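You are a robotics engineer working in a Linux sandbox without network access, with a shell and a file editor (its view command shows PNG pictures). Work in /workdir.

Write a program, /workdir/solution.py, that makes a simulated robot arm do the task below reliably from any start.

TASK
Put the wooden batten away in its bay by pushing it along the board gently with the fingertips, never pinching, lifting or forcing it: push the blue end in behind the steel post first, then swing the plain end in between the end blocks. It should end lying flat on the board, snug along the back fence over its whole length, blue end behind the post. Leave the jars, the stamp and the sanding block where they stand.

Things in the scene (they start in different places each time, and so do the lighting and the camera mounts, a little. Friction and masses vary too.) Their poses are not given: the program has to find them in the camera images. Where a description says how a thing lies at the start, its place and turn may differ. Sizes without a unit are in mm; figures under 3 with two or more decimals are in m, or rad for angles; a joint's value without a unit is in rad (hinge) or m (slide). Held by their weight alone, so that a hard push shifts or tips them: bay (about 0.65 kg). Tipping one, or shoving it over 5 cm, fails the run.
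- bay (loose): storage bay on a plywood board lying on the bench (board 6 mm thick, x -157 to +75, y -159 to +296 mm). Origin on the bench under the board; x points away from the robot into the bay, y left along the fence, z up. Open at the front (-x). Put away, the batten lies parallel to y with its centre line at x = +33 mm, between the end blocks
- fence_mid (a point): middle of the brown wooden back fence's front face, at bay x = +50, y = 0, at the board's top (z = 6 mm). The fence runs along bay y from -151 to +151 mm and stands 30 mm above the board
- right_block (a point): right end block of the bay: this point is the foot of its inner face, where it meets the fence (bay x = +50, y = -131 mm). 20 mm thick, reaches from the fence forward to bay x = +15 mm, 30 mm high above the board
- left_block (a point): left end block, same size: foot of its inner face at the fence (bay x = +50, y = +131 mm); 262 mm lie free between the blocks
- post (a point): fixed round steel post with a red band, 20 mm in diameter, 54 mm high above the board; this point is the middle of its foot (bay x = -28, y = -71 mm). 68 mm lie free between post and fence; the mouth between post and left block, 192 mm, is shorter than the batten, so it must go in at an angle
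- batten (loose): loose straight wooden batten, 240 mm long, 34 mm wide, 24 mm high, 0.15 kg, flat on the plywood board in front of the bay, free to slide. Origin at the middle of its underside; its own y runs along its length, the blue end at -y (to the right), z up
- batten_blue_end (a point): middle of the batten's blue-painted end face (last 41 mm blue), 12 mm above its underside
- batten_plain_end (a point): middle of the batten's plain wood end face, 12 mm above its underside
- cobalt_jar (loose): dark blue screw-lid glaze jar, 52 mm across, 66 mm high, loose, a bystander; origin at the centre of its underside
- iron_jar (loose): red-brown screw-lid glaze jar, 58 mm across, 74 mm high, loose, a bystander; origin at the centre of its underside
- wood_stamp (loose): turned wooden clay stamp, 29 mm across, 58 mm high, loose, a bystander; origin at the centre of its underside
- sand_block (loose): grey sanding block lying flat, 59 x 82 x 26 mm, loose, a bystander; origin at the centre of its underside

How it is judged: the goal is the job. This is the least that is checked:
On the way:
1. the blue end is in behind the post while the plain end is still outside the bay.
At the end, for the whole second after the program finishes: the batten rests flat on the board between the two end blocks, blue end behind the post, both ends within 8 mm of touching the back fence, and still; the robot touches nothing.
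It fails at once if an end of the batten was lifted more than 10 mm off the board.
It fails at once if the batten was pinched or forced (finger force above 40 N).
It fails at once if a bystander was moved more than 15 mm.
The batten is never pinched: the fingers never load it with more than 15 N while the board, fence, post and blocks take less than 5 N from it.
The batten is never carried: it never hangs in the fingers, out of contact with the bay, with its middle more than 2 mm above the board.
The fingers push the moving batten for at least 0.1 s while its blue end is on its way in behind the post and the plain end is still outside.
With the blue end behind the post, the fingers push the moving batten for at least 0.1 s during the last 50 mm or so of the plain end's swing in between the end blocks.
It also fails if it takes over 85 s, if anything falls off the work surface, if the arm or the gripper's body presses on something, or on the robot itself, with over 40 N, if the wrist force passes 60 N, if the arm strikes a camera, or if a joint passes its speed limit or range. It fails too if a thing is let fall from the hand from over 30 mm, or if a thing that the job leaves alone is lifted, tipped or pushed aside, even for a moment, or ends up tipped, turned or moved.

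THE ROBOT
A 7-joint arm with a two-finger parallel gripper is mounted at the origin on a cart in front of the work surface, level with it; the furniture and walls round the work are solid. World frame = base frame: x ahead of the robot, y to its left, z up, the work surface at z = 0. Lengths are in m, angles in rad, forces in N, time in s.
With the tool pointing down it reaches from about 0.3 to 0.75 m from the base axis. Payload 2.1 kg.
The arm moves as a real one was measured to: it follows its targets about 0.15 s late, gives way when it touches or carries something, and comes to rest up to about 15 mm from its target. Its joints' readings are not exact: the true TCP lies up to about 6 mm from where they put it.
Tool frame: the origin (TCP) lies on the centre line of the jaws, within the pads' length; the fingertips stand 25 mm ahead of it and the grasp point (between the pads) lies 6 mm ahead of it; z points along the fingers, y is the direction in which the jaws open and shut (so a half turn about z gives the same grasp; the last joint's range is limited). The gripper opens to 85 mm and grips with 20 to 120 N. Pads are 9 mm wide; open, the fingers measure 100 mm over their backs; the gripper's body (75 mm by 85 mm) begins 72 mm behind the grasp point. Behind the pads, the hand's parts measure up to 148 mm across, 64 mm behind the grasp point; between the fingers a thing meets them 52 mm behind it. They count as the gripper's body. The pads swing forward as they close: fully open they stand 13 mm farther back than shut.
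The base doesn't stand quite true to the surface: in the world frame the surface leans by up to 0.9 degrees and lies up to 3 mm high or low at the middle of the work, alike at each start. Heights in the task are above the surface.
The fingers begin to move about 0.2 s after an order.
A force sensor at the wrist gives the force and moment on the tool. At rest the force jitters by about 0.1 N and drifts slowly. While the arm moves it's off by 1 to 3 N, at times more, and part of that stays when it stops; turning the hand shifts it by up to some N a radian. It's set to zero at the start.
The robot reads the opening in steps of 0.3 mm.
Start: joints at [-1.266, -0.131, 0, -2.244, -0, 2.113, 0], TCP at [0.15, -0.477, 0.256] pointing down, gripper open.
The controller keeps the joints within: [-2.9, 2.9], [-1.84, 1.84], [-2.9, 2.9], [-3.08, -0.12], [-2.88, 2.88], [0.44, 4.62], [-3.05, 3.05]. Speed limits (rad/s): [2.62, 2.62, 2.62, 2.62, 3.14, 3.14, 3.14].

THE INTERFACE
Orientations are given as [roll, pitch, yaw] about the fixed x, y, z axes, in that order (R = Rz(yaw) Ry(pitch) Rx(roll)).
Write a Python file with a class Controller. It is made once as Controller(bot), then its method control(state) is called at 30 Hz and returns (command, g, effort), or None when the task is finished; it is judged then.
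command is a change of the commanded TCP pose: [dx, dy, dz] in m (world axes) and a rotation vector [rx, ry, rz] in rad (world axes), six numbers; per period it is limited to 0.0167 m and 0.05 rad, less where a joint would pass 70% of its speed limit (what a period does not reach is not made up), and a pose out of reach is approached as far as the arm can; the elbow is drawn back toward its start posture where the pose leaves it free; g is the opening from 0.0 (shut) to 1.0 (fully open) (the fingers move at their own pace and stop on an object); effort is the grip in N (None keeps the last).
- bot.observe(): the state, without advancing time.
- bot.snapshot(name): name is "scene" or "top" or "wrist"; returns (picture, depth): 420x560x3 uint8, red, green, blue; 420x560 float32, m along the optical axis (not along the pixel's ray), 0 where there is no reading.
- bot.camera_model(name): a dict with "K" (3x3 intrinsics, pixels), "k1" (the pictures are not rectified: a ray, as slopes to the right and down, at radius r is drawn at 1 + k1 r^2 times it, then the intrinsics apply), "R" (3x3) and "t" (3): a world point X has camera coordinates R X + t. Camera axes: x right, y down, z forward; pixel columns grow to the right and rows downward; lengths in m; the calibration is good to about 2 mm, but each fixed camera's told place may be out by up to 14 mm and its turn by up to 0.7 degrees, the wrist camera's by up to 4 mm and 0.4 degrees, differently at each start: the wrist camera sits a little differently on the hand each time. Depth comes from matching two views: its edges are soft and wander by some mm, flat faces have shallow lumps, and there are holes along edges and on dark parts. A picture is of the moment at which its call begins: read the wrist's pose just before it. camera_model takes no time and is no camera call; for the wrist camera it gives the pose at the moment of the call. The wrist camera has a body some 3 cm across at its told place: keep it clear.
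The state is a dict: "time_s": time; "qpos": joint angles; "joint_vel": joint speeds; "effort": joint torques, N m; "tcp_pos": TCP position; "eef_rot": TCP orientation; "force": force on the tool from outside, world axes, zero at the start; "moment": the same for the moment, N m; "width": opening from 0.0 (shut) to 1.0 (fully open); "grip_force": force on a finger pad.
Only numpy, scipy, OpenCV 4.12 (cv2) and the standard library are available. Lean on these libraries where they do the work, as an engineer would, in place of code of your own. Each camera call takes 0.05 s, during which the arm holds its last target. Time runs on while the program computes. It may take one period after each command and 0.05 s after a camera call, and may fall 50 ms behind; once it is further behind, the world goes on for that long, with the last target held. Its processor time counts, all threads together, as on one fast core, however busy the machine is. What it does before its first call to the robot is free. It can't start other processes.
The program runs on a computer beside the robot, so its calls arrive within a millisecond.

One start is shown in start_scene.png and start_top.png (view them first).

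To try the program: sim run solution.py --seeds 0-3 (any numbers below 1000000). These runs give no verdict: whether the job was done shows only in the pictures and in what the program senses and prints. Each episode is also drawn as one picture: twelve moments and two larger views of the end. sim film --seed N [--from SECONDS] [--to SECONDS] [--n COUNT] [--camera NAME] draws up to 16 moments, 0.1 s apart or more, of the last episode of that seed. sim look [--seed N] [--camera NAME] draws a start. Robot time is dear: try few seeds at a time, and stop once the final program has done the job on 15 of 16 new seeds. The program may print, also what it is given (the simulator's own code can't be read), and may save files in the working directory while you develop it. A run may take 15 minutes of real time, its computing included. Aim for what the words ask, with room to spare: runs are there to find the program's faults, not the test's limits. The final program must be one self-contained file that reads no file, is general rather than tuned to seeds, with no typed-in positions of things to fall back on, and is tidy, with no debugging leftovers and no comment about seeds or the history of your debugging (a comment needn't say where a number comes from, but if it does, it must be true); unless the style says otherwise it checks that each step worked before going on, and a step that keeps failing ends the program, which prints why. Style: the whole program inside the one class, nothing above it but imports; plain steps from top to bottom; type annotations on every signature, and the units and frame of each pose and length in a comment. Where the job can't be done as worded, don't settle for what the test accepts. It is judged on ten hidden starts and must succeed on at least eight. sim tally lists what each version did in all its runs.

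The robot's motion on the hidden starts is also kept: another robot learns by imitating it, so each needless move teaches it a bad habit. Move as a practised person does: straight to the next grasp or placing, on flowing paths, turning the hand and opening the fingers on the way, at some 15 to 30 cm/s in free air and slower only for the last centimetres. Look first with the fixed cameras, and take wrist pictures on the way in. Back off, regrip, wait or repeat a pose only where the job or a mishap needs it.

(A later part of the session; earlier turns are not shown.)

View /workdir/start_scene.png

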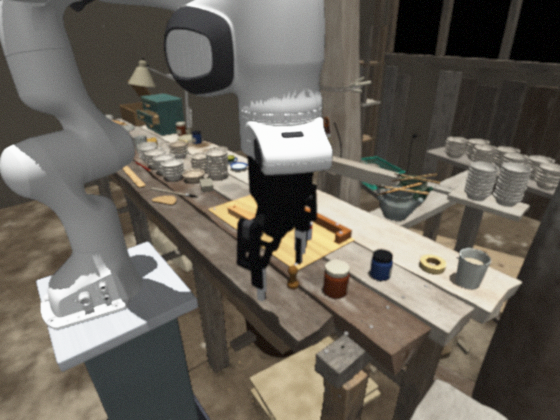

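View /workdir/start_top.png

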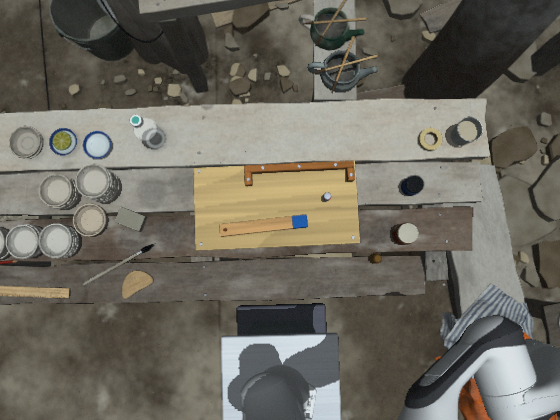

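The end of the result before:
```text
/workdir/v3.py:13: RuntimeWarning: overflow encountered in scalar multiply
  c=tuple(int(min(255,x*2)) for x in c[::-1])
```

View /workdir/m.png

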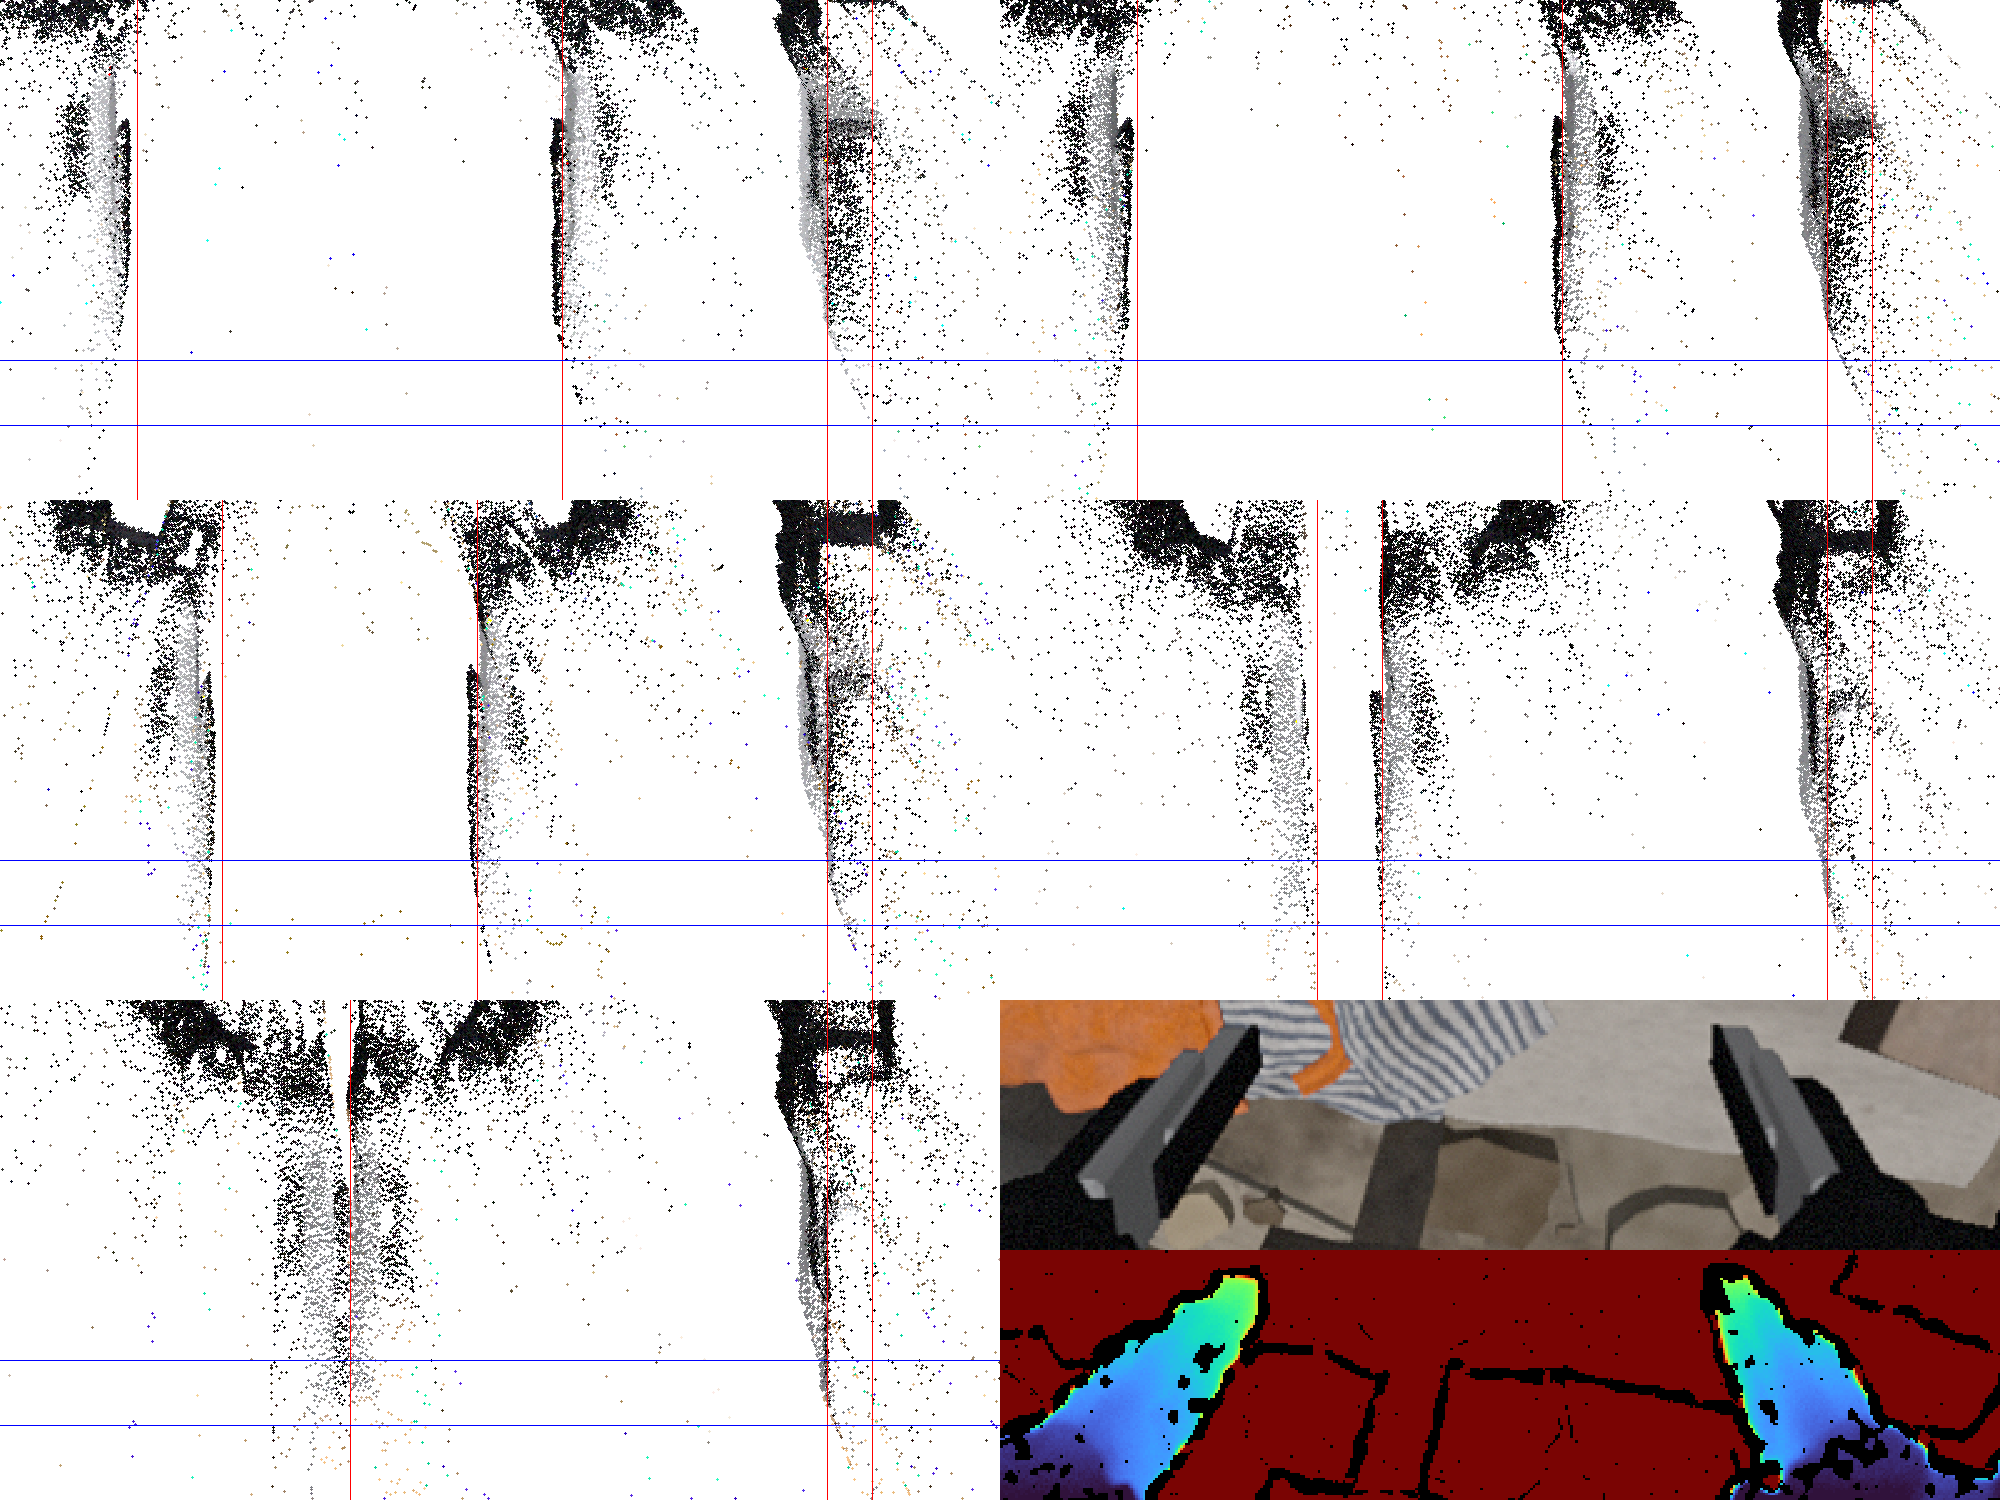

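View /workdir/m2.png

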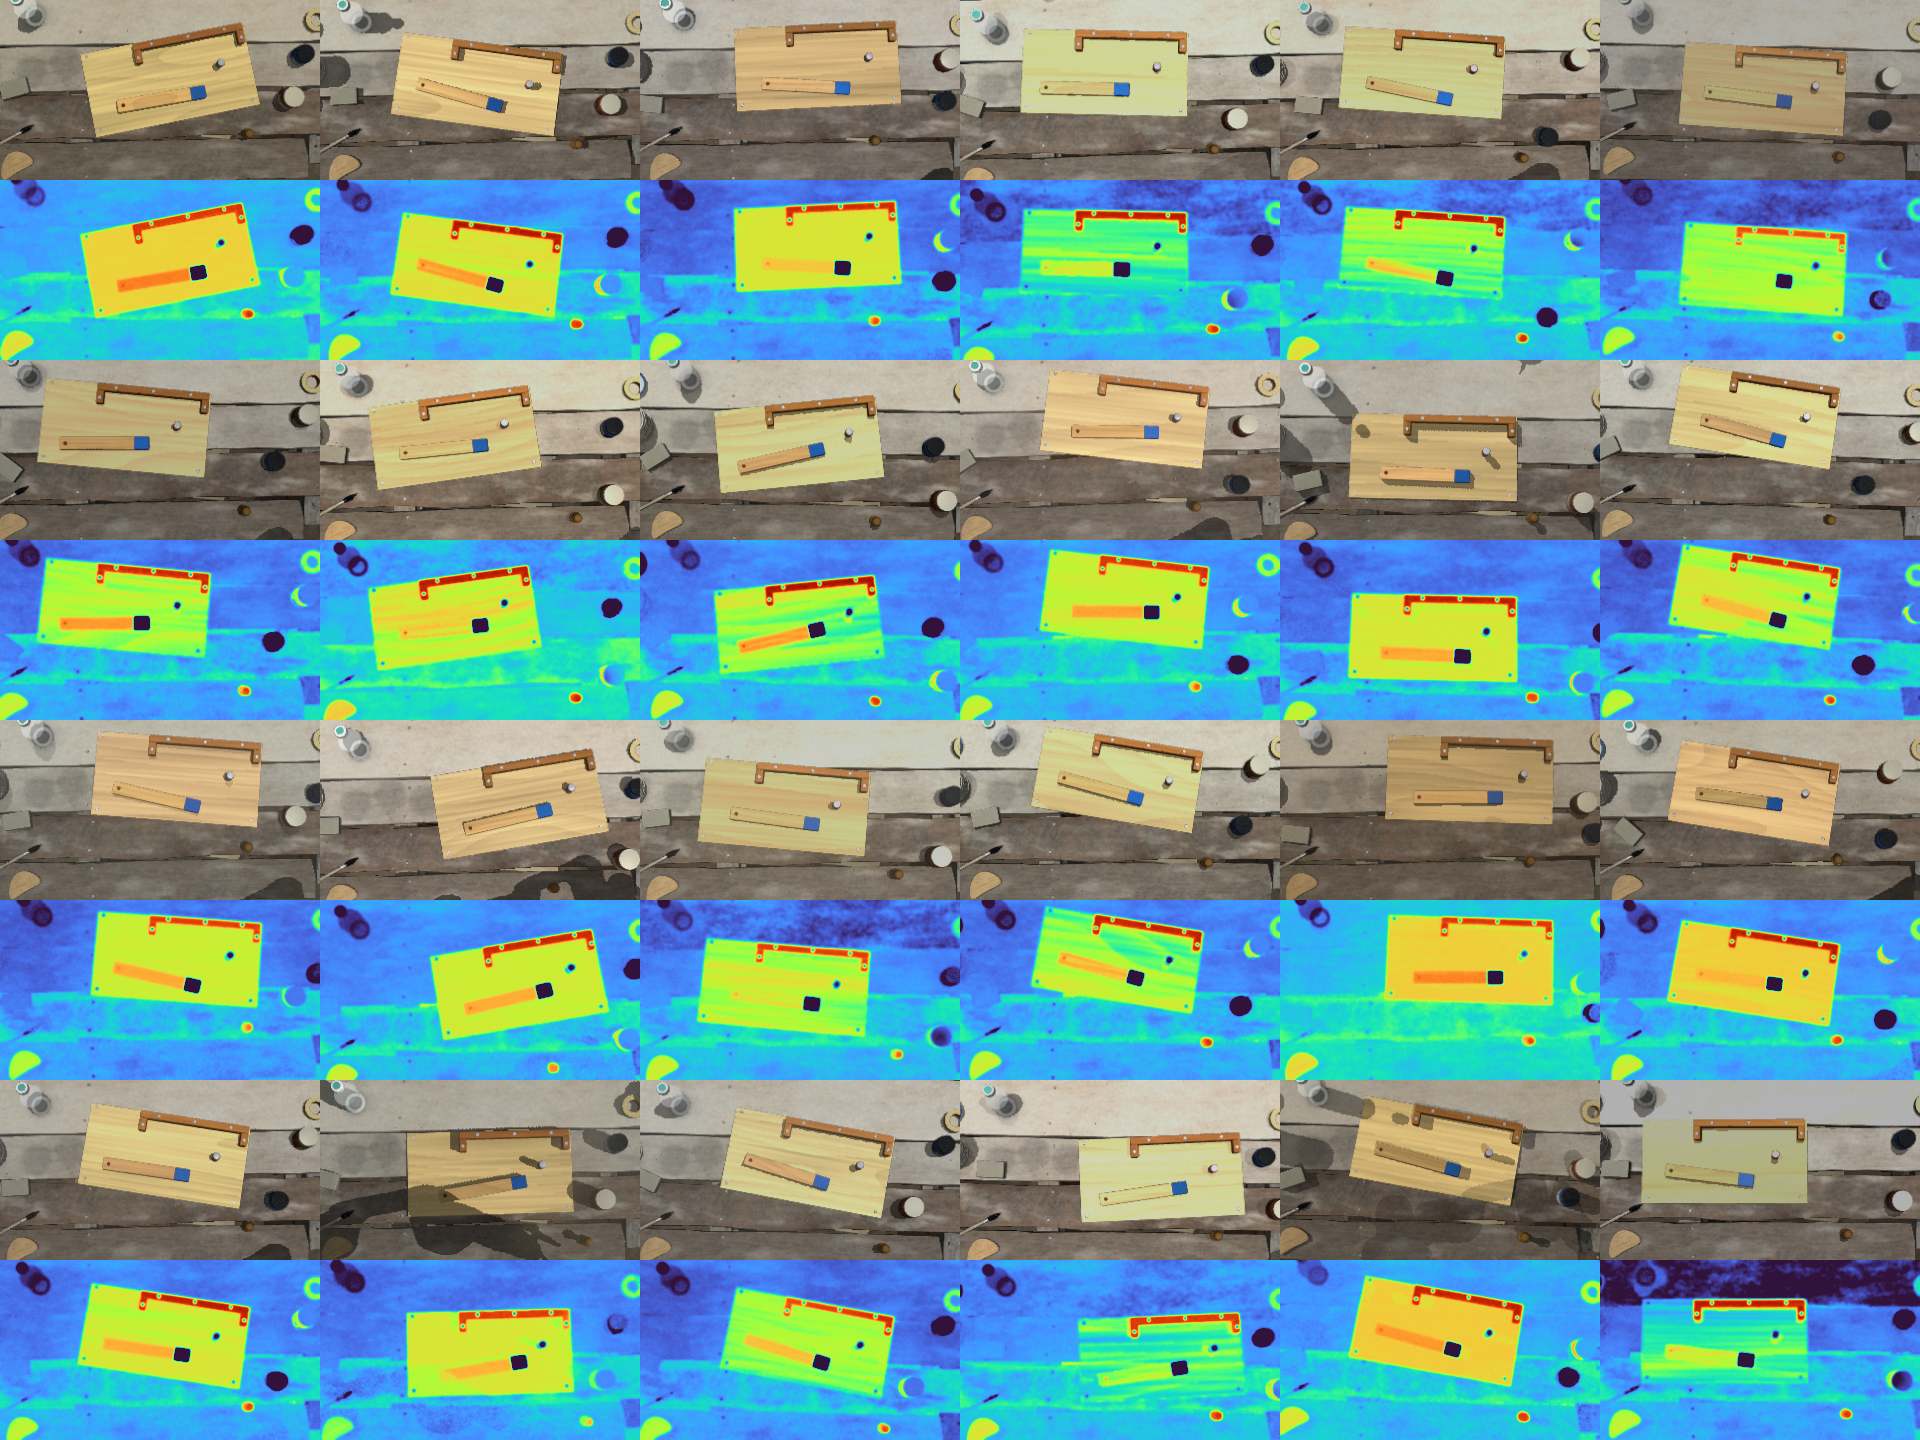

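```bash
cd /workdir; cat > solution.py <<'E'
from typing import Any, Iterator, Optional

import cv2
import numpy as np
from scipy.interpolate import CubicHermiteSpline, PchipInterpolator
from scipy.optimize import least_squares
from scipy.spatial.transform import Rotation


class Controller:
    """Puts the batten away with three two-fingertip pushes: aim it, slide it in, swing it home.

    Lengths are in m, angles in rad, times in s, forces in N. A "pose" is planar, [x, y, yaw], in the
    frame its comment names. A "waypoint" is the TCP's [x, y, z, yaw] in the world, tool pointing down.
    """

    Steps = Iterator[tuple]  # one (command, opening, effort) per control period

    # Shapes, m. Boxes are (centre x, centre y, half size x, half size y, height above the board).
    HALF_WIDTH, HALF_LENGTH = 0.017, 0.120  # batten
    BATTEN_BOX = (0.0, 0.0, HALF_WIDTH, HALF_LENGTH, 0.024)  # batten frame
    BLUE_MIDDLE = -0.0995  # middle of the blue paint, batten y
    FENCE_X, BLOCK_Y = 0.050, 0.131  # fence's front face and blocks' inner faces, bay frame
    BAY_BOXES = ((0.060, 0.0, 0.010, 0.151, 0.030),  # fence, left block, right block, bay frame
                 (0.0325, 0.141, 0.0175, 0.010, 0.030),
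                 (0.0325, -0.141, 0.0175, 0.010, 0.030))
    POST_XY, POST_RADIUS, POST_HEIGHT = (-0.028, -0.071), 0.010, 0.054  # bay frame
    BOARD_BOX = (-0.041, 0.0685, 0.116, 0.2275, 0.0)  # bay frame
    OUTLINE_HEIGHT = 0.012  # above the board; outlines in the wrist depth are cut at this height

    # Fingers. Openings run from 0 (shut) to 1; lengths are in m in the tool frame.
    WIDE, NARROW = 1.0, 0.12  # openings for pushing the batten's side and its end
    TIP_SHUT, TIP_OPEN = 0.025, 0.012  # fingertips, tool z
    FINGER_REACH = 0.0065  # from the TCP to where a finger's edge meets the batten, tool x
    PAD_X = -0.001  # middle of the pad faces as the wrist camera sees them, tool x

    # The pushes.
    ENTRY_ANGLE = np.radians(16.0)  # batten's yaw on its way in, bay frame
    PIVOT = (0.0485, -0.1185)  # where the blue end's rear corner is pushed to, m, bay frame
    AIM_AT, SWING_AT = -0.010, 0.035  # where the hand meets the batten's side, m, batten y
    PUSH_HEIGHT, CLEAR_HEIGHT, HOVER_HEIGHT = 0.010, 0.040, 0.065  # fingertips above the board, m
    STANDOFF = 0.018  # gap to the batten where the fingers come down, m
    PUSH_SPEED, SEAT_SPEED, TRAVEL_SPEED = 0.07, 0.018, 0.26  # m/s
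    JAM_FORCE, SEAT_FORCE = 7.0, 1.8  # rise in force that means "stuck" and "on the fence", N
    ARM_LAG = 0.14  # s
    ATTEMPTS = 3

    def __init__(self, bot: Any) -> None:
        self.bot = bot
        self.state = bot.observe()
        self.bay = np.zeros(3)  # pose, world
        self.batten = np.zeros(3)  # pose, world
        self.board_z = 0.0  # board's top near the hand, m, world
        self.camera_error = np.zeros(3)  # how far the wrist camera misplaces things, m, tool frame
        self.wrist_rays = self.pixel_rays(bot.camera_model("wrist"))
        self.opening = self.WIDE
        self.sent_pos = np.array(self.state["tcp_pos"])  # commanded TCP, m, world
        self.sent_rot = Rotation.from_euler("xyz", self.state["eef_rot"])  # commanded TCP, world
        self.trim = np.zeros(6)  # integrated tracking error, m and rad, world axes
        self.past_times = [self.now()]
        self.past_targets = [np.r_[self.sent_pos, self.state["eef_rot"][2]]]  # waypoints
        self.path: Optional[CubicHermiteSpline] = None  # time -> waypoint
        self.steps = self.put_batten_away()

    def control(self, state: dict) -> Optional[tuple]:
        self.state = state
        try:
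            return next(self.steps, None)
        except RuntimeError as reason:
            print(f"Stopped: {reason}")
            return None

    # ---------------------------------------------------------------- the job

    def put_batten_away(self) -> Steps:
        """Each push is checked in the pictures taken on the way to the next, and redone if it fell short."""
        self.survey_from_above()
        self.calibrate_wrist_camera()
        yield from self.come_in()
        for _ in range(self.ATTEMPTS):
            if not self.is_aimed() and not self.is_behind_post():
                yield from self.aim()
            if self.is_aimed() and not self.is_behind_post():
                yield from self.slide_in()
            if self.is_behind_post():
                yield from self.swing_home()
            if self.is_home():
                print(f"Put away: {self.describe()}")
                return
            print(f"Not there yet: {self.describe()}")
        yield from self.withdraw()
        raise RuntimeError(f"the batten is not in its bay after {self.ATTEMPTS} attempts")

    def come_in(self) -> Steps:
        """Sweeps from the start to above the batten, finding it and the bay with the wrist camera."""
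        above = self.waypoint(self.compose(self.batten, [-0.02, -0.10, -0.2]), 0.16, self.WIDE)
        arrive = self.now() + 0.4 + np.linalg.norm(above[:3] - self.sent_pos) / self.TRAVEL_SPEED
        hover = self.waypoint(self.compose(self.batten, self.side_contact(self.AIM_AT, self.STANDOFF)),
                              self.CLEAR_HEIGHT, self.WIDE)
        self.plan([arrive, arrive + 1.0], [above, hover])
        yield from self.follow(arrive + 0.1)
        if not self.look(search=True):
            raise RuntimeError("the wrist camera does not find the batten where the top camera saw it")

    def aim(self) -> Steps:
        """Pushes the batten's side until it points at the gap between post and fence."""
        yield from self.travel(self.side_contact(self.AIM_AT, self.STANDOFF), self.WIDE)
        start = self.relative(self.bay, self.batten)  # pose, bay frame
        inside = self.pivoted(self.ENTRY_ANGLE)  # pose, bay frame
        y = max(start[1], self.POST_XY[1] + self.HALF_LENGTH + 0.035)  # blue end stays left of the post
        goal = np.array([inside[0] - (y - inside[1]) * np.tan(self.ENTRY_ANGLE), y, self.ENTRY_ANGLE])
        yield from self.push(self.side_contact(self.AIM_AT, 0.0), np.linspace(start, goal, 5))

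    def slide_in(self) -> Steps:
        """Pushes the plain end so that the blue end runs in behind the post, up to the fence."""
        yield from self.travel(self.end_contact(self.STANDOFF), self.NARROW)
        if self.is_aimed():
            yield from self.push(self.end_contact(0.0), self.entry_arc())

    def swing_home(self) -> Steps:
        """Pushes the batten's side so that it turns about its blue end and comes to lie on the fence."""
        yield from self.travel(self.side_contact(self.SWING_AT, self.STANDOFF), self.WIDE)
        if not self.is_behind_post():
            return
        start = self.relative(self.bay, self.batten)  # pose, bay frame
        miss = start - self.pivoted(start[2])
        home = np.array([self.FENCE_X - self.PIVOT[0], 0.0, 0.0])
        short = np.array([-0.005, 0.0, 0.0])  # the last millimetres are felt for
        track = [self.pivoted(start[2] * (1 - part)) + miss * max(0.0, 1 - 2 * part) + (home + short) * part
                 for part in np.linspace(0.0, 1.0, 5)]
        yield from self.push(self.side_contact(self.SWING_AT, 0.0), np.array(track), seat=0.009)
        yield from self.withdraw()

    def withdraw(self) -> Steps:
        """Lifts the hand clear and looks at the result."""
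        clear = self.lift_off()
        top = clear + [0.0, 0.0, 0.08, 0.0]
        self.plan(self.now() + np.array([0.4, 1.0]), [clear, top])
        yield from self.follow(self.path.x[-1] + self.ARM_LAG)
        if not self.look():
            raise RuntimeError("the batten cannot be seen, so the result is unchecked")

    # ---------------------------------------------------------------- where the batten is and should go

    def corners(self, pose: np.ndarray) -> np.ndarray:
        """Rear (fence side) corners of the blue and the plain end, m, in the frame the pose is given in."""
        return np.array([self.compose(pose, [self.HALF_WIDTH, y, 0.0])[:2]
                         for y in (-self.HALF_LENGTH, self.HALF_LENGTH)])

    def pivoted(self, yaw: float) -> np.ndarray:
        """The batten's pose, bay frame, with that yaw and its blue rear corner on the pivot."""
        return self.compose([*self.PIVOT, yaw], [-self.HALF_WIDTH, self.HALF_LENGTH, 0.0])

    def entry_arc(self) -> np.ndarray:
        """Batten poses, bay frame, along the even arc that takes the blue rear corner to the pivot."""
        start = self.relative(self.bay, self.batten)
        goal = self.pivoted(start[2])
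        for _ in range(25):
            chord = np.arctan2(goal[0] - start[0], max(start[1] - goal[1], 0.03))
            if start[1] - goal[1] > 0.03:
                goal = self.pivoted(goal[2] + 0.1 * (2 * chord - start[2] - goal[2]))
        track = np.linspace(start, goal, 5)
        part = np.linspace(0.0, 1.0, 5)
        track[:, 0] -= 0.5 * (start[1] - goal[1]) * (goal[2] - start[2]) * part * (1 - part)
        return track

    def is_aimed(self) -> bool:
        """Whether a nearly straight push on the plain end takes the blue end in clear of the post."""
        track = self.entry_arc()
        post = np.array(self.POST_XY)
        gap = min(self.box_distance(self.to_frame(pose, post), self.BATTEN_BOX) for pose in track)
        return bool(abs(track[-1, 2] - track[0, 2]) < 0.12 and gap > self.POST_RADIUS + 0.004)

    def is_behind_post(self) -> bool:
        """Whether the blue end is behind the post, and far enough in for the plain end to pass the block."""
        pose = self.relative(self.bay, self.batten)
        blue = self.corners(pose)[0]
        return bool(blue[0] > self.POST_XY[0] + 0.040
                    and blue[1] + 2 * self.HALF_LENGTH < self.BLOCK_Y + (0.003 if pose[2] < 0.08 else -0.002))

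    def is_home(self) -> bool:
        gaps = self.FENCE_X - self.corners(self.relative(self.bay, self.batten))[:, 0]
        return self.is_behind_post() and bool(gaps.max() < 0.004)

    def describe(self) -> str:
        pose = self.relative(self.bay, self.batten)
        blue, plain = 1000 * (self.FENCE_X - self.corners(pose)[:, 0])
        return f"blue end {blue:.1f} mm and plain end {plain:.1f} mm off the fence, {1000 * pose[1]:.1f} mm off centre"

    def side_contact(self, along: float, gap: float) -> np.ndarray:
        """The hand's pose, batten frame, with both fingers that gap off the batten's front side."""
        return np.array([-self.HALF_WIDTH - self.FINGER_REACH - gap, along, 0.0])

    def end_contact(self, gap: float) -> np.ndarray:
        """The hand's pose, batten frame, with both fingers that gap off the plain end, camera leading."""
        return np.array([0.0, self.HALF_LENGTH + self.FINGER_REACH + gap, np.pi / 2])

    # ---------------------------------------------------------------- moves

    def travel(self, standoff: np.ndarray, opening: float) -> Steps:
        """Arcs over to above the standoff (hand's pose, batten frame), looking twice on the way."""
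        start = self.past_targets[-1]
        if start[2] < self.board_z + self.CLEAR_HEIGHT + self.TIP_OPEN - 0.005:
            start = self.lift_off()
            leave = self.now() + 0.35
            times, points = [leave], [start]
        else:
            leave, times, points = self.now(), [], []
        goal = self.waypoint(self.compose(self.batten, standoff), self.CLEAR_HEIGHT, opening)
        turn = abs(goal[3] - start[3])
        duration = max(0.25 + np.linalg.norm(goal[:3] - start[:3]) / self.TRAVEL_SPEED, turn / 1.1, 0.5)
        seen = False
        for look_at in (0.45, 0.9):
            goal = self.waypoint(self.compose(self.batten, standoff), self.CLEAR_HEIGHT, opening)
            middle = (start + goal) / 2
            middle[2] = max(middle[2], self.board_z + self.HOVER_HEIGHT + self.TIP_SHUT)
            down = goal - [0.0, 0.0, self.CLEAR_HEIGHT - self.PUSH_HEIGHT, 0.0]
            self.plan(times + list(leave + np.array([duration / 2, duration, duration + 0.4])),
                      points + [middle, goal, down])
            yield from self.follow(leave)
            self.opening = opening
            yield from self.follow(leave + look_at * duration)
            seen |= self.look()
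        if not seen:
            raise RuntimeError("the wrist camera has lost sight of the batten")

    def lift_off(self) -> np.ndarray:
        """The waypoint up and back from the batten face that the fingers are on."""
        here = self.past_targets[-1]
        back = -0.012 if self.opening == self.WIDE else 0.012  # m, tool x
        return self.waypoint(self.compose(here[[0, 1, 3]], [back, 0.0, 0.0]), self.CLEAR_HEIGHT, self.opening)

    def push(self, contact: np.ndarray, track: np.ndarray, seat: float = 0.0) -> Steps:
        """Comes down and pushes the batten along the track (poses, bay frame), the hand at the contact
        (pose, batten frame). Then creeps on by up to `seat` m, until the fence is felt."""
        hands = [self.compose(self.compose(self.bay, pose), contact) for pose in track]  # poses, world
        back = -self.STANDOFF if self.opening == self.WIDE else self.STANDOFF  # m, tool x
        standoff = self.compose(hands[0], [back, 0.0, 0.0])
        points = [self.waypoint(standoff, self.CLEAR_HEIGHT - 0.008, self.opening),
                  self.waypoint(self.compose(hands[0], [0.7 * back, 0.0, 0.0]), self.PUSH_HEIGHT, self.opening)]
        points += [self.waypoint(hand, self.PUSH_HEIGHT, self.opening) for hand in hands]
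        legs = np.linalg.norm(np.diff(points, axis=0)[2:, :2], axis=1) / self.PUSH_SPEED + 0.03
        legs[-1] *= 1.6
        times = list(self.now() + np.cumsum([0.3, 0.35, 0.3, *legs]))
        creep_from = times[-1]
        if seat:
            points.append(self.waypoint(self.compose(hands[-1], [seat, 0.0, 0.0]), self.PUSH_HEIGHT, self.opening))
            times.append(creep_from + seat / self.SEAT_SPEED + 0.1)
        self.plan(times, points)
        yield from self.follow(times[0])
        yield from self.follow(creep_from + (0.0 if seat else self.ARM_LAG), self.JAM_FORCE)
        if self.now() < creep_from:
            print("The push met resistance and was broken off")
        elif seat:
            yield from self.follow(times[-1] + self.ARM_LAG, self.SEAT_FORCE)
        hand = np.r_[self.state["tcp_pos"][:2], self.past_targets[-1][3]]  # pose, world
        self.batten = self.compose(hand, self.relative(contact, np.zeros(3)))

    def waypoint(self, hand: np.ndarray, height: float, opening: float) -> np.ndarray:
        """The waypoint for a hand pose (world) with the fingertips that high above the board."""
        tip = self.TIP_OPEN if opening == self.WIDE else self.TIP_SHUT
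        return np.array([hand[0], hand[1], self.board_z + height + tip, hand[2]])

    def plan(self, times: Any, waypoints: Any) -> None:
        """Lays a smooth path from the present target and velocity through the waypoints still ahead."""
        start = self.past_times[-1]
        ahead = np.array(times) > start + 0.15
        times = np.r_[start, np.array(times)[ahead]]
        points = np.vstack([self.past_targets[-1], np.array(waypoints)[ahead]])
        slopes = PchipInterpolator(times, points)(times, 1)
        slopes[0] = 0.0 if self.path is None else self.path(min(start, self.path.x[-1]), 1)
        slopes[-1] = 0.0
        self.path = CubicHermiteSpline(times, points, slopes)

    def follow(self, until: float, force_limit: float = np.inf) -> Steps:
        """Tracks the path until that time, or until the force has changed by the limit."""
        force = np.array(self.state["force"])  # N, world axes
        while self.now() < until and np.linalg.norm(self.state["force"] - force) < force_limit:
            target = self.path(min(self.now(), self.path.x[-1]))  # waypoint
            self.past_times = self.past_times[-20:] + [self.now()]
            self.past_targets = self.past_targets[-20:] + [target]
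            due = np.array([np.interp(self.now() - self.ARM_LAG, self.past_times, column)
                            for column in np.transpose(self.past_targets)])  # waypoint
            turn = self.tool_down(due[3]) * Rotation.from_euler("xyz", self.state["eef_rot"]).inv()
            error = np.r_[due[:3] - self.state["tcp_pos"], turn.as_rotvec()]  # m and rad, world axes
            limit = np.repeat([0.02, 0.06], 3)
            self.trim = np.clip(self.trim + 0.11 * error, -limit, limit)
            offset = self.trim + 0.5 * error
            move = self.capped(target[:3] + offset[:3] - self.sent_pos, 0.016)
            wanted = Rotation.from_rotvec(offset[3:]) * self.tool_down(target[3])
            spin = self.capped((wanted * self.sent_rot.inv()).as_rotvec(), 0.049)
            self.sent_pos = self.sent_pos + move
            self.sent_rot = Rotation.from_rotvec(spin) * self.sent_rot
            yield np.r_[move, spin], self.opening, 20.0

    def now(self) -> float:
        return float(self.state["time_s"])

    # ---------------------------------------------------------------- seeing

    def survey_from_above(self) -> None:
        """Finds the bay and the batten in the top camera, to within that camera's mounting error."""
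        camera = self.bot.camera_model("top")
        picture, depth = self.bot.snapshot("top")

        # Resample colour and height on a level grid over the arm's reach: rows world x, columns world y.
        cell = 0.003  # m
        grid = np.stack(np.meshgrid(np.arange(0.2, 0.9, cell), np.arange(-0.55, 0.55, cell), indexing="ij"), -1)
        seen = np.dstack([grid, np.full(grid.shape[:2], 0.033)]) @ camera["R"].T + camera["t"]
        slopes = seen[..., :2] / seen[..., 2:]
        slopes *= 1 + camera["k1"] * (slopes ** 2).sum(-1, keepdims=True)
        pixels = (slopes @ camera["K"][:2, :2].T + camera["K"][:2, 2]).astype(np.float32)
        red, green, blue = cv2.split(cv2.remap(picture, pixels, None, cv2.INTER_LINEAR).astype(np.float32))
        z = (self.pixel_rays(camera) * depth[..., None] - camera["t"]) @ camera["R"][:, 2]  # m, world
        z = cv2.remap(np.where(depth > 0, z, np.nan).astype(np.float32), pixels, None, cv2.INTER_NEAREST)

        # The bay: fence and blocks are the warmest colour on the board, the post the coldest.
        warmth = np.clip((red - blue) / (red + 20), 0.0, 1.0)
        patch = np.stack(np.meshgrid(np.arange(-40, 47), np.arange(-62, 63), indexing="ij"), -1) * cell
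        best = 0.0
        for yaw in np.radians(np.arange(-30.0, 30.1, 1.5)):
            local = self.to_frame(np.array([0.0, 0.0, yaw]), patch)
            wood = np.min([self.box_distance(local, box) for box in self.BAY_BOXES], axis=0)
            post = np.linalg.norm(local - self.POST_XY, axis=-1) - self.POST_RADIUS
            rim = (wood < 0.015) & (wood > 0.003)
            template = (wood < 0) / (wood < 0).sum() - rim / rim.sum() - 0.1 * (post < 0) / (post < 0).sum()
            _, score, _, (column, row) = cv2.minMaxLoc(
                cv2.matchTemplate(warmth, template.astype(np.float32), cv2.TM_CCOEFF))
            if score > best:
                best, self.bay = score, np.r_[grid[row, column] - patch[0, 0], yaw]
        if best < 0.08:
            raise RuntimeError("the top camera does not show the bay")

        # The batten: the blue patch on the board, and the direction in which a ridge leaves it.
        on_board = self.box_distance(self.to_frame(self.bay, grid), self.BOARD_BOX) < 0
        self.board_z = float(np.nanmedian(z[on_board]))
        paint = on_board & (blue > 1.35 * red + 5) & (blue > green)
        count, _, stats, centres = cv2.connectedComponentsWithStats(paint.astype(np.uint8))
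        if count < 2 or stats[1:, cv2.CC_STAT_AREA].max() * cell ** 2 < 0.0005:
            raise RuntimeError("the top camera does not show the batten's blue end on the board")
        centre = grid[0, 0] + cell * centres[1 + np.argmax(stats[1:, cv2.CC_STAT_AREA])][::-1]  # m, world
        points = grid[on_board]
        height = np.clip(np.nan_to_num(z[on_board] - self.board_z), 0.0, self.BATTEN_BOX[4])
        poses = [self.compose([*centre, self.bay[2] + yaw], [0.0, -self.BLUE_MIDDLE, 0.0])
                 for yaw in np.radians(np.arange(-45.0, 45.1, 1.0))]  # world
        ridge = [height[self.box_distance(self.to_frame(pose, points), self.BATTEN_BOX) < 0].mean() for pose in poses]
        if max(ridge) < 0.012:
            raise RuntimeError("the top camera does not show the batten lying in front of the bay")
        self.batten = poses[int(np.argmax(ridge))]

    def calibrate_wrist_camera(self) -> None:
        """Measures the camera's sideways mounting error on the inner faces of the open, black pads."""
        picture, depth, camera, tcp, tool = self.wrist_picture()
        dark = (depth > 0) & (depth < 0.25) & (picture.max(-1) < 40)
        points = ((self.wrist_rays[dark] * depth[dark, None] - camera["t"]) @ camera["R"] - tcp) @ tool  # m, tool
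        points = points[(np.abs(points[:, 0]) < 0.012) & (np.abs(points[:, 2] + 0.008) < 0.010)]
        pads = [points[np.abs(points[:, 1] - y) < 0.007] for y in (-0.0425, 0.0425)]
        if min(len(pad) for pad in pads) > 30:
            middle = np.mean([np.median(pad, axis=0) for pad in pads], axis=0)
            self.camera_error = np.clip([middle[0] - self.PAD_X, middle[1], 0.0], -0.005, 0.005)

    def wrist_picture(self) -> tuple:
        """Picture, depth, camera model, and the TCP's position (m) and rotation matrix in the world."""
        state = self.bot.observe()
        camera = self.bot.camera_model("wrist")
        picture, depth = self.bot.snapshot("wrist")
        self.state = self.bot.observe()
        return picture, depth, camera, state["tcp_pos"], Rotation.from_euler("xyz", state["eef_rot"]).as_matrix()

    def look(self, search: bool = False) -> bool:
        """Corrects the bay, the batten and the board's height from the outlines in one wrist depth picture.
        Returns whether the batten was found."""
        _, depth, camera, tcp, tool = self.wrist_picture()
        eye = -camera["R"].T @ camera["t"] - tool @ self.camera_error  # m, world
        rays, depth = self.wrist_rays[::2, ::2] @ camera["R"], depth[::2, ::2]  # world axes
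        points = eye + rays * depth[..., None]  # m, world
        hand = (depth > 0) & ((points - tcp) @ tool[:, 2] < self.TIP_SHUT - 0.008)
        valid = (depth > 0) & (cv2.dilate(hand.astype(np.uint8), np.ones((11, 11), np.uint8)) == 0)

        # The board's plane: z = plane . (x - tcp x, y - tcp y, 1).
        board = points[::3, ::3][valid[::3, ::3]]
        board = board[self.box_distance(self.to_frame(self.bay, board[:, :2]), self.BOARD_BOX) < -0.025]
        if len(board) < 150:
            return False
        basis = np.c_[board[:, :2] - tcp[:2], np.ones(len(board))]
        plane = np.array([0.0, 0.0, np.percentile(board[:, 2], 35)])
        for band in (0.005, 0.003, 0.002):
            flat = np.abs(board[:, 2] - basis @ plane) < band
            plane = np.linalg.lstsq(basis[flat], board[flat, 2], rcond=None)[0]
        height = points[..., 2] - (points[..., :2] - tcp[:2]) @ plane[:2] - plane[2]

        # Outline rays: where the height crosses the cut between neighbouring pixels.
        over = height - self.OUTLINE_HEIGHT
        outline = []
        for one, other in ((np.s_[:-1], np.s_[1:]), (np.s_[:, :-1], np.s_[:, 1:])):
            cross = valid[one] & valid[other] & (over[one] * over[other] < 0)
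            part = (over[one][cross] / (over[one][cross] - over[other][cross]))[:, None]
            outline.append(rays[one][cross] * (1 - part) + rays[other][cross] * part)
        outline = np.vstack(outline)
        fall = outline[:, 2:] - outline[:, :2] @ plane[:2, None]
        lean = outline[:, :2] / fall  # sideways run of a ray per unit of height
        foot = eye[:2] - lean * (eye[2] - (eye[:2] - tcp[:2]) @ plane[:2] - plane[2])  # m, world, on the board
        near = np.flatnonzero(self.box_distance(self.to_frame(self.bay, foot), self.BOARD_BOX) < 0.03)
        near = near[::1 + len(near) // 400]
        foot, lean = foot[near], lean[near]
        if len(foot) < 30:
            return False

        # Fit both poses to the outline, after a coarse search for the top camera's error if asked.
        guess = np.r_[self.bay, self.batten]  # poses, world
        if search:
            shifts = np.stack(np.meshgrid(*2 * [np.linspace(-0.036, 0.036, 13)]), -1).reshape(-1, 1, 2)
            misses = np.minimum(*self.outline_distances(guess, foot[::4] - shifts, lean[::4]))
            shift = shifts[np.argmin(np.minimum(np.abs(misses), 0.010).sum(-1)), 0]
            guess += np.tile([*shift, 0.0], 2)
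        poses = guess
        for scale in (0.005, 0.001):
            poses = least_squares(self.fit_errors, poses, args=(guess, foot, lean), loss="cauchy", f_scale=scale,
                                  x_scale=np.tile([1.0, 1.0, 10.0], 2), xtol=1e-4, ftol=1e-3, max_nfev=10).x
        to_bay, to_batten = self.outline_distances(poses, foot, lean)
        if (np.abs(to_batten) < 0.0015).sum() < 25 or np.median(np.abs(np.minimum(to_bay, to_batten))) > 0.002:
            return False
        self.bay, self.batten, self.board_z = poses[:3], poses[3:], float(plane[2])
        return True

    def outline_distances(self, poses: np.ndarray, foot: np.ndarray, lean: np.ndarray) -> tuple:
        """How far outline rays pass from the bay's parts and from the batten, m, above the cut."""
        part = np.array([0.0, 0.5, 1.0]).reshape(3, *[1] * foot.ndim)
        on_bay, on_post, on_batten = (foot + lean * (self.OUTLINE_HEIGHT + part * (top - self.OUTLINE_HEIGHT))
                                      for top in (self.BAY_BOXES[0][4], self.POST_HEIGHT, self.BATTEN_BOX[4]))
        on_bay = self.to_frame(poses[:3], on_bay)
        to_bay = np.linalg.norm(self.to_frame(poses[:3], on_post) - self.POST_XY, axis=-1) - self.POST_RADIUS
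        for box in self.BAY_BOXES:
            to_bay = np.minimum(to_bay, self.box_distance(on_bay, box))
        return to_bay.min(0), self.box_distance(self.to_frame(poses[3:], on_batten), self.BATTEN_BOX).min(0)

    def fit_errors(self, poses: np.ndarray, guess: np.ndarray, foot: np.ndarray, lean: np.ndarray) -> np.ndarray:
        """Outline misfits, m, and a weak pull to the guess that holds what the picture does not show."""
        pull = (poses - guess) * [0.7, 0.7, 0.2, 0.3, 0.3, 0.03]
        return np.r_[np.minimum(*self.outline_distances(poses, foot, lean)), pull]

    # ---------------------------------------------------------------- geometry

    @staticmethod
    def pixel_rays(camera: dict) -> np.ndarray:
        """Every pixel's ray at unit depth, camera frame."""
        pixels = np.stack(np.meshgrid(np.arange(560.0), np.arange(420.0)), -1).reshape(-1, 1, 2)
        slopes = cv2.undistortPoints(pixels, np.array(camera["K"]), np.array([camera["k1"], 0.0, 0.0, 0.0]))
        return np.dstack([slopes.reshape(420, 560, 2), np.ones((420, 560))])

    @staticmethod
    def compose(frame: Any, pose: Any) -> np.ndarray:
        """A pose given in a frame, expressed in that frame's parent."""
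        c, s = np.cos(frame[2]), np.sin(frame[2])
        return np.array([frame[0] + c * pose[0] - s * pose[1], frame[1] + s * pose[0] + c * pose[1],
                         frame[2] + pose[2]])

    @staticmethod
    def to_frame(frame: np.ndarray, points: np.ndarray) -> np.ndarray:
        """Points (..., 2) given in a frame's parent, expressed in that frame."""
        c, s = np.cos(frame[2]), np.sin(frame[2])
        return (points - frame[:2]) @ np.array([[c, -s], [s, c]])

    def relative(self, frame: np.ndarray, pose: np.ndarray) -> np.ndarray:
        """A pose given in a frame's parent, expressed in that frame."""
        return np.r_[self.to_frame(frame, pose[:2]), pose[2] - frame[2]]

    @staticmethod
    def box_distance(points: np.ndarray, box: tuple) -> np.ndarray:
        """Signed distance, m, from points (..., 2) to a box's footprint, both in the same frame."""
        x, y = np.abs(points[..., 0] - box[0]) - box[2], np.abs(points[..., 1] - box[1]) - box[3]
        return np.sqrt(np.maximum(x, 0) ** 2 + np.maximum(y, 0) ** 2) + np.minimum(np.maximum(x, y), 0)

    @staticmethod
    def tool_down(yaw: float) -> Rotation:
        return Rotation.from_euler("xyz", [np.pi, 0.0, yaw])

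    @staticmethod
    def capped(vector: np.ndarray, limit: float) -> np.ndarray:
        return vector * min(1.0, limit / max(np.linalg.norm(vector), 1e-12))
E
cat > off.py <<'E'
import pickle,glob,cv2,numpy as np,time
from solution import Controller as C
np.set_printoptions(precision=4,suppress=True,linewidth=200)
class Bot:
    def __init__(s,o): s.o=o; s.cur={}
    def observe(s): return s.cur['wrist'][1]
    def camera_model(s,n): return s.cur[n][2]
    def snapshot(s,n): return s.cur[n][3],s.cur[n][4]
if __name__=='__main__':
    out,log=pickle.load(open(sorted(glob.glob('d/probe*'))[-1],'rb'))
    b=Bot(out); b.cur={'top':out[0],'wrist':out[2]}
    c=C(b); t=time.process_time(); c.survey_from_above(); print(time.process_time()-t,c.bay,c.batten,c.board_z,c.relative(c.bay,c.batten))
    c.calibrate_wrist_camera(); print(c.camera_error)
    for i in (3,6,9,12):
        b.cur['wrist']=out[i]; t=time.process_time(); r=c.look(i==3); print(r,time.process_time()-t,c.bay,c.batten,c.board_z,c.relative(c.bay,c.batten))
E
OMP_NUM_THREADS=1 OPENBLAS_NUM_THREADS=1 python3 off.py
```

```text
2.2716686609999996 [ 0.542  -0.085  -0.0524] [ 0.4796  0.0288 -0.1047] 0.012688517570495605 [-0.0683  0.1104 -0.0524]
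[-0.0007 -0.0017  0.    ]
True 0.06103202899999971 [ 0.55   -0.0848 -0.0538] [ 0.4861  0.0306 -0.0958] 0.009768316004879431 [-0.07    0.1118 -0.042 ]
True 0.02106142499999919 [ 0.55   -0.0848 -0.0538] [ 0.4859  0.0306 -0.0935] 0.00891202384379626 [-0.0701  0.1118 -0.0397]
True 0.046586221000000094 [ 0.5486 -0.0768 -0.0546] [ 0.4857  0.034  -0.0976] 0.012621677745527811 [-0.0689  0.1072 -0.043 ]
True 0.03002827099999905 [ 0.5492 -0.0785 -0.0408] [ 0.4854  0.034  -0.0991] 0.011492238122515975 [-0.0683  0.1098 -0.0583]
```

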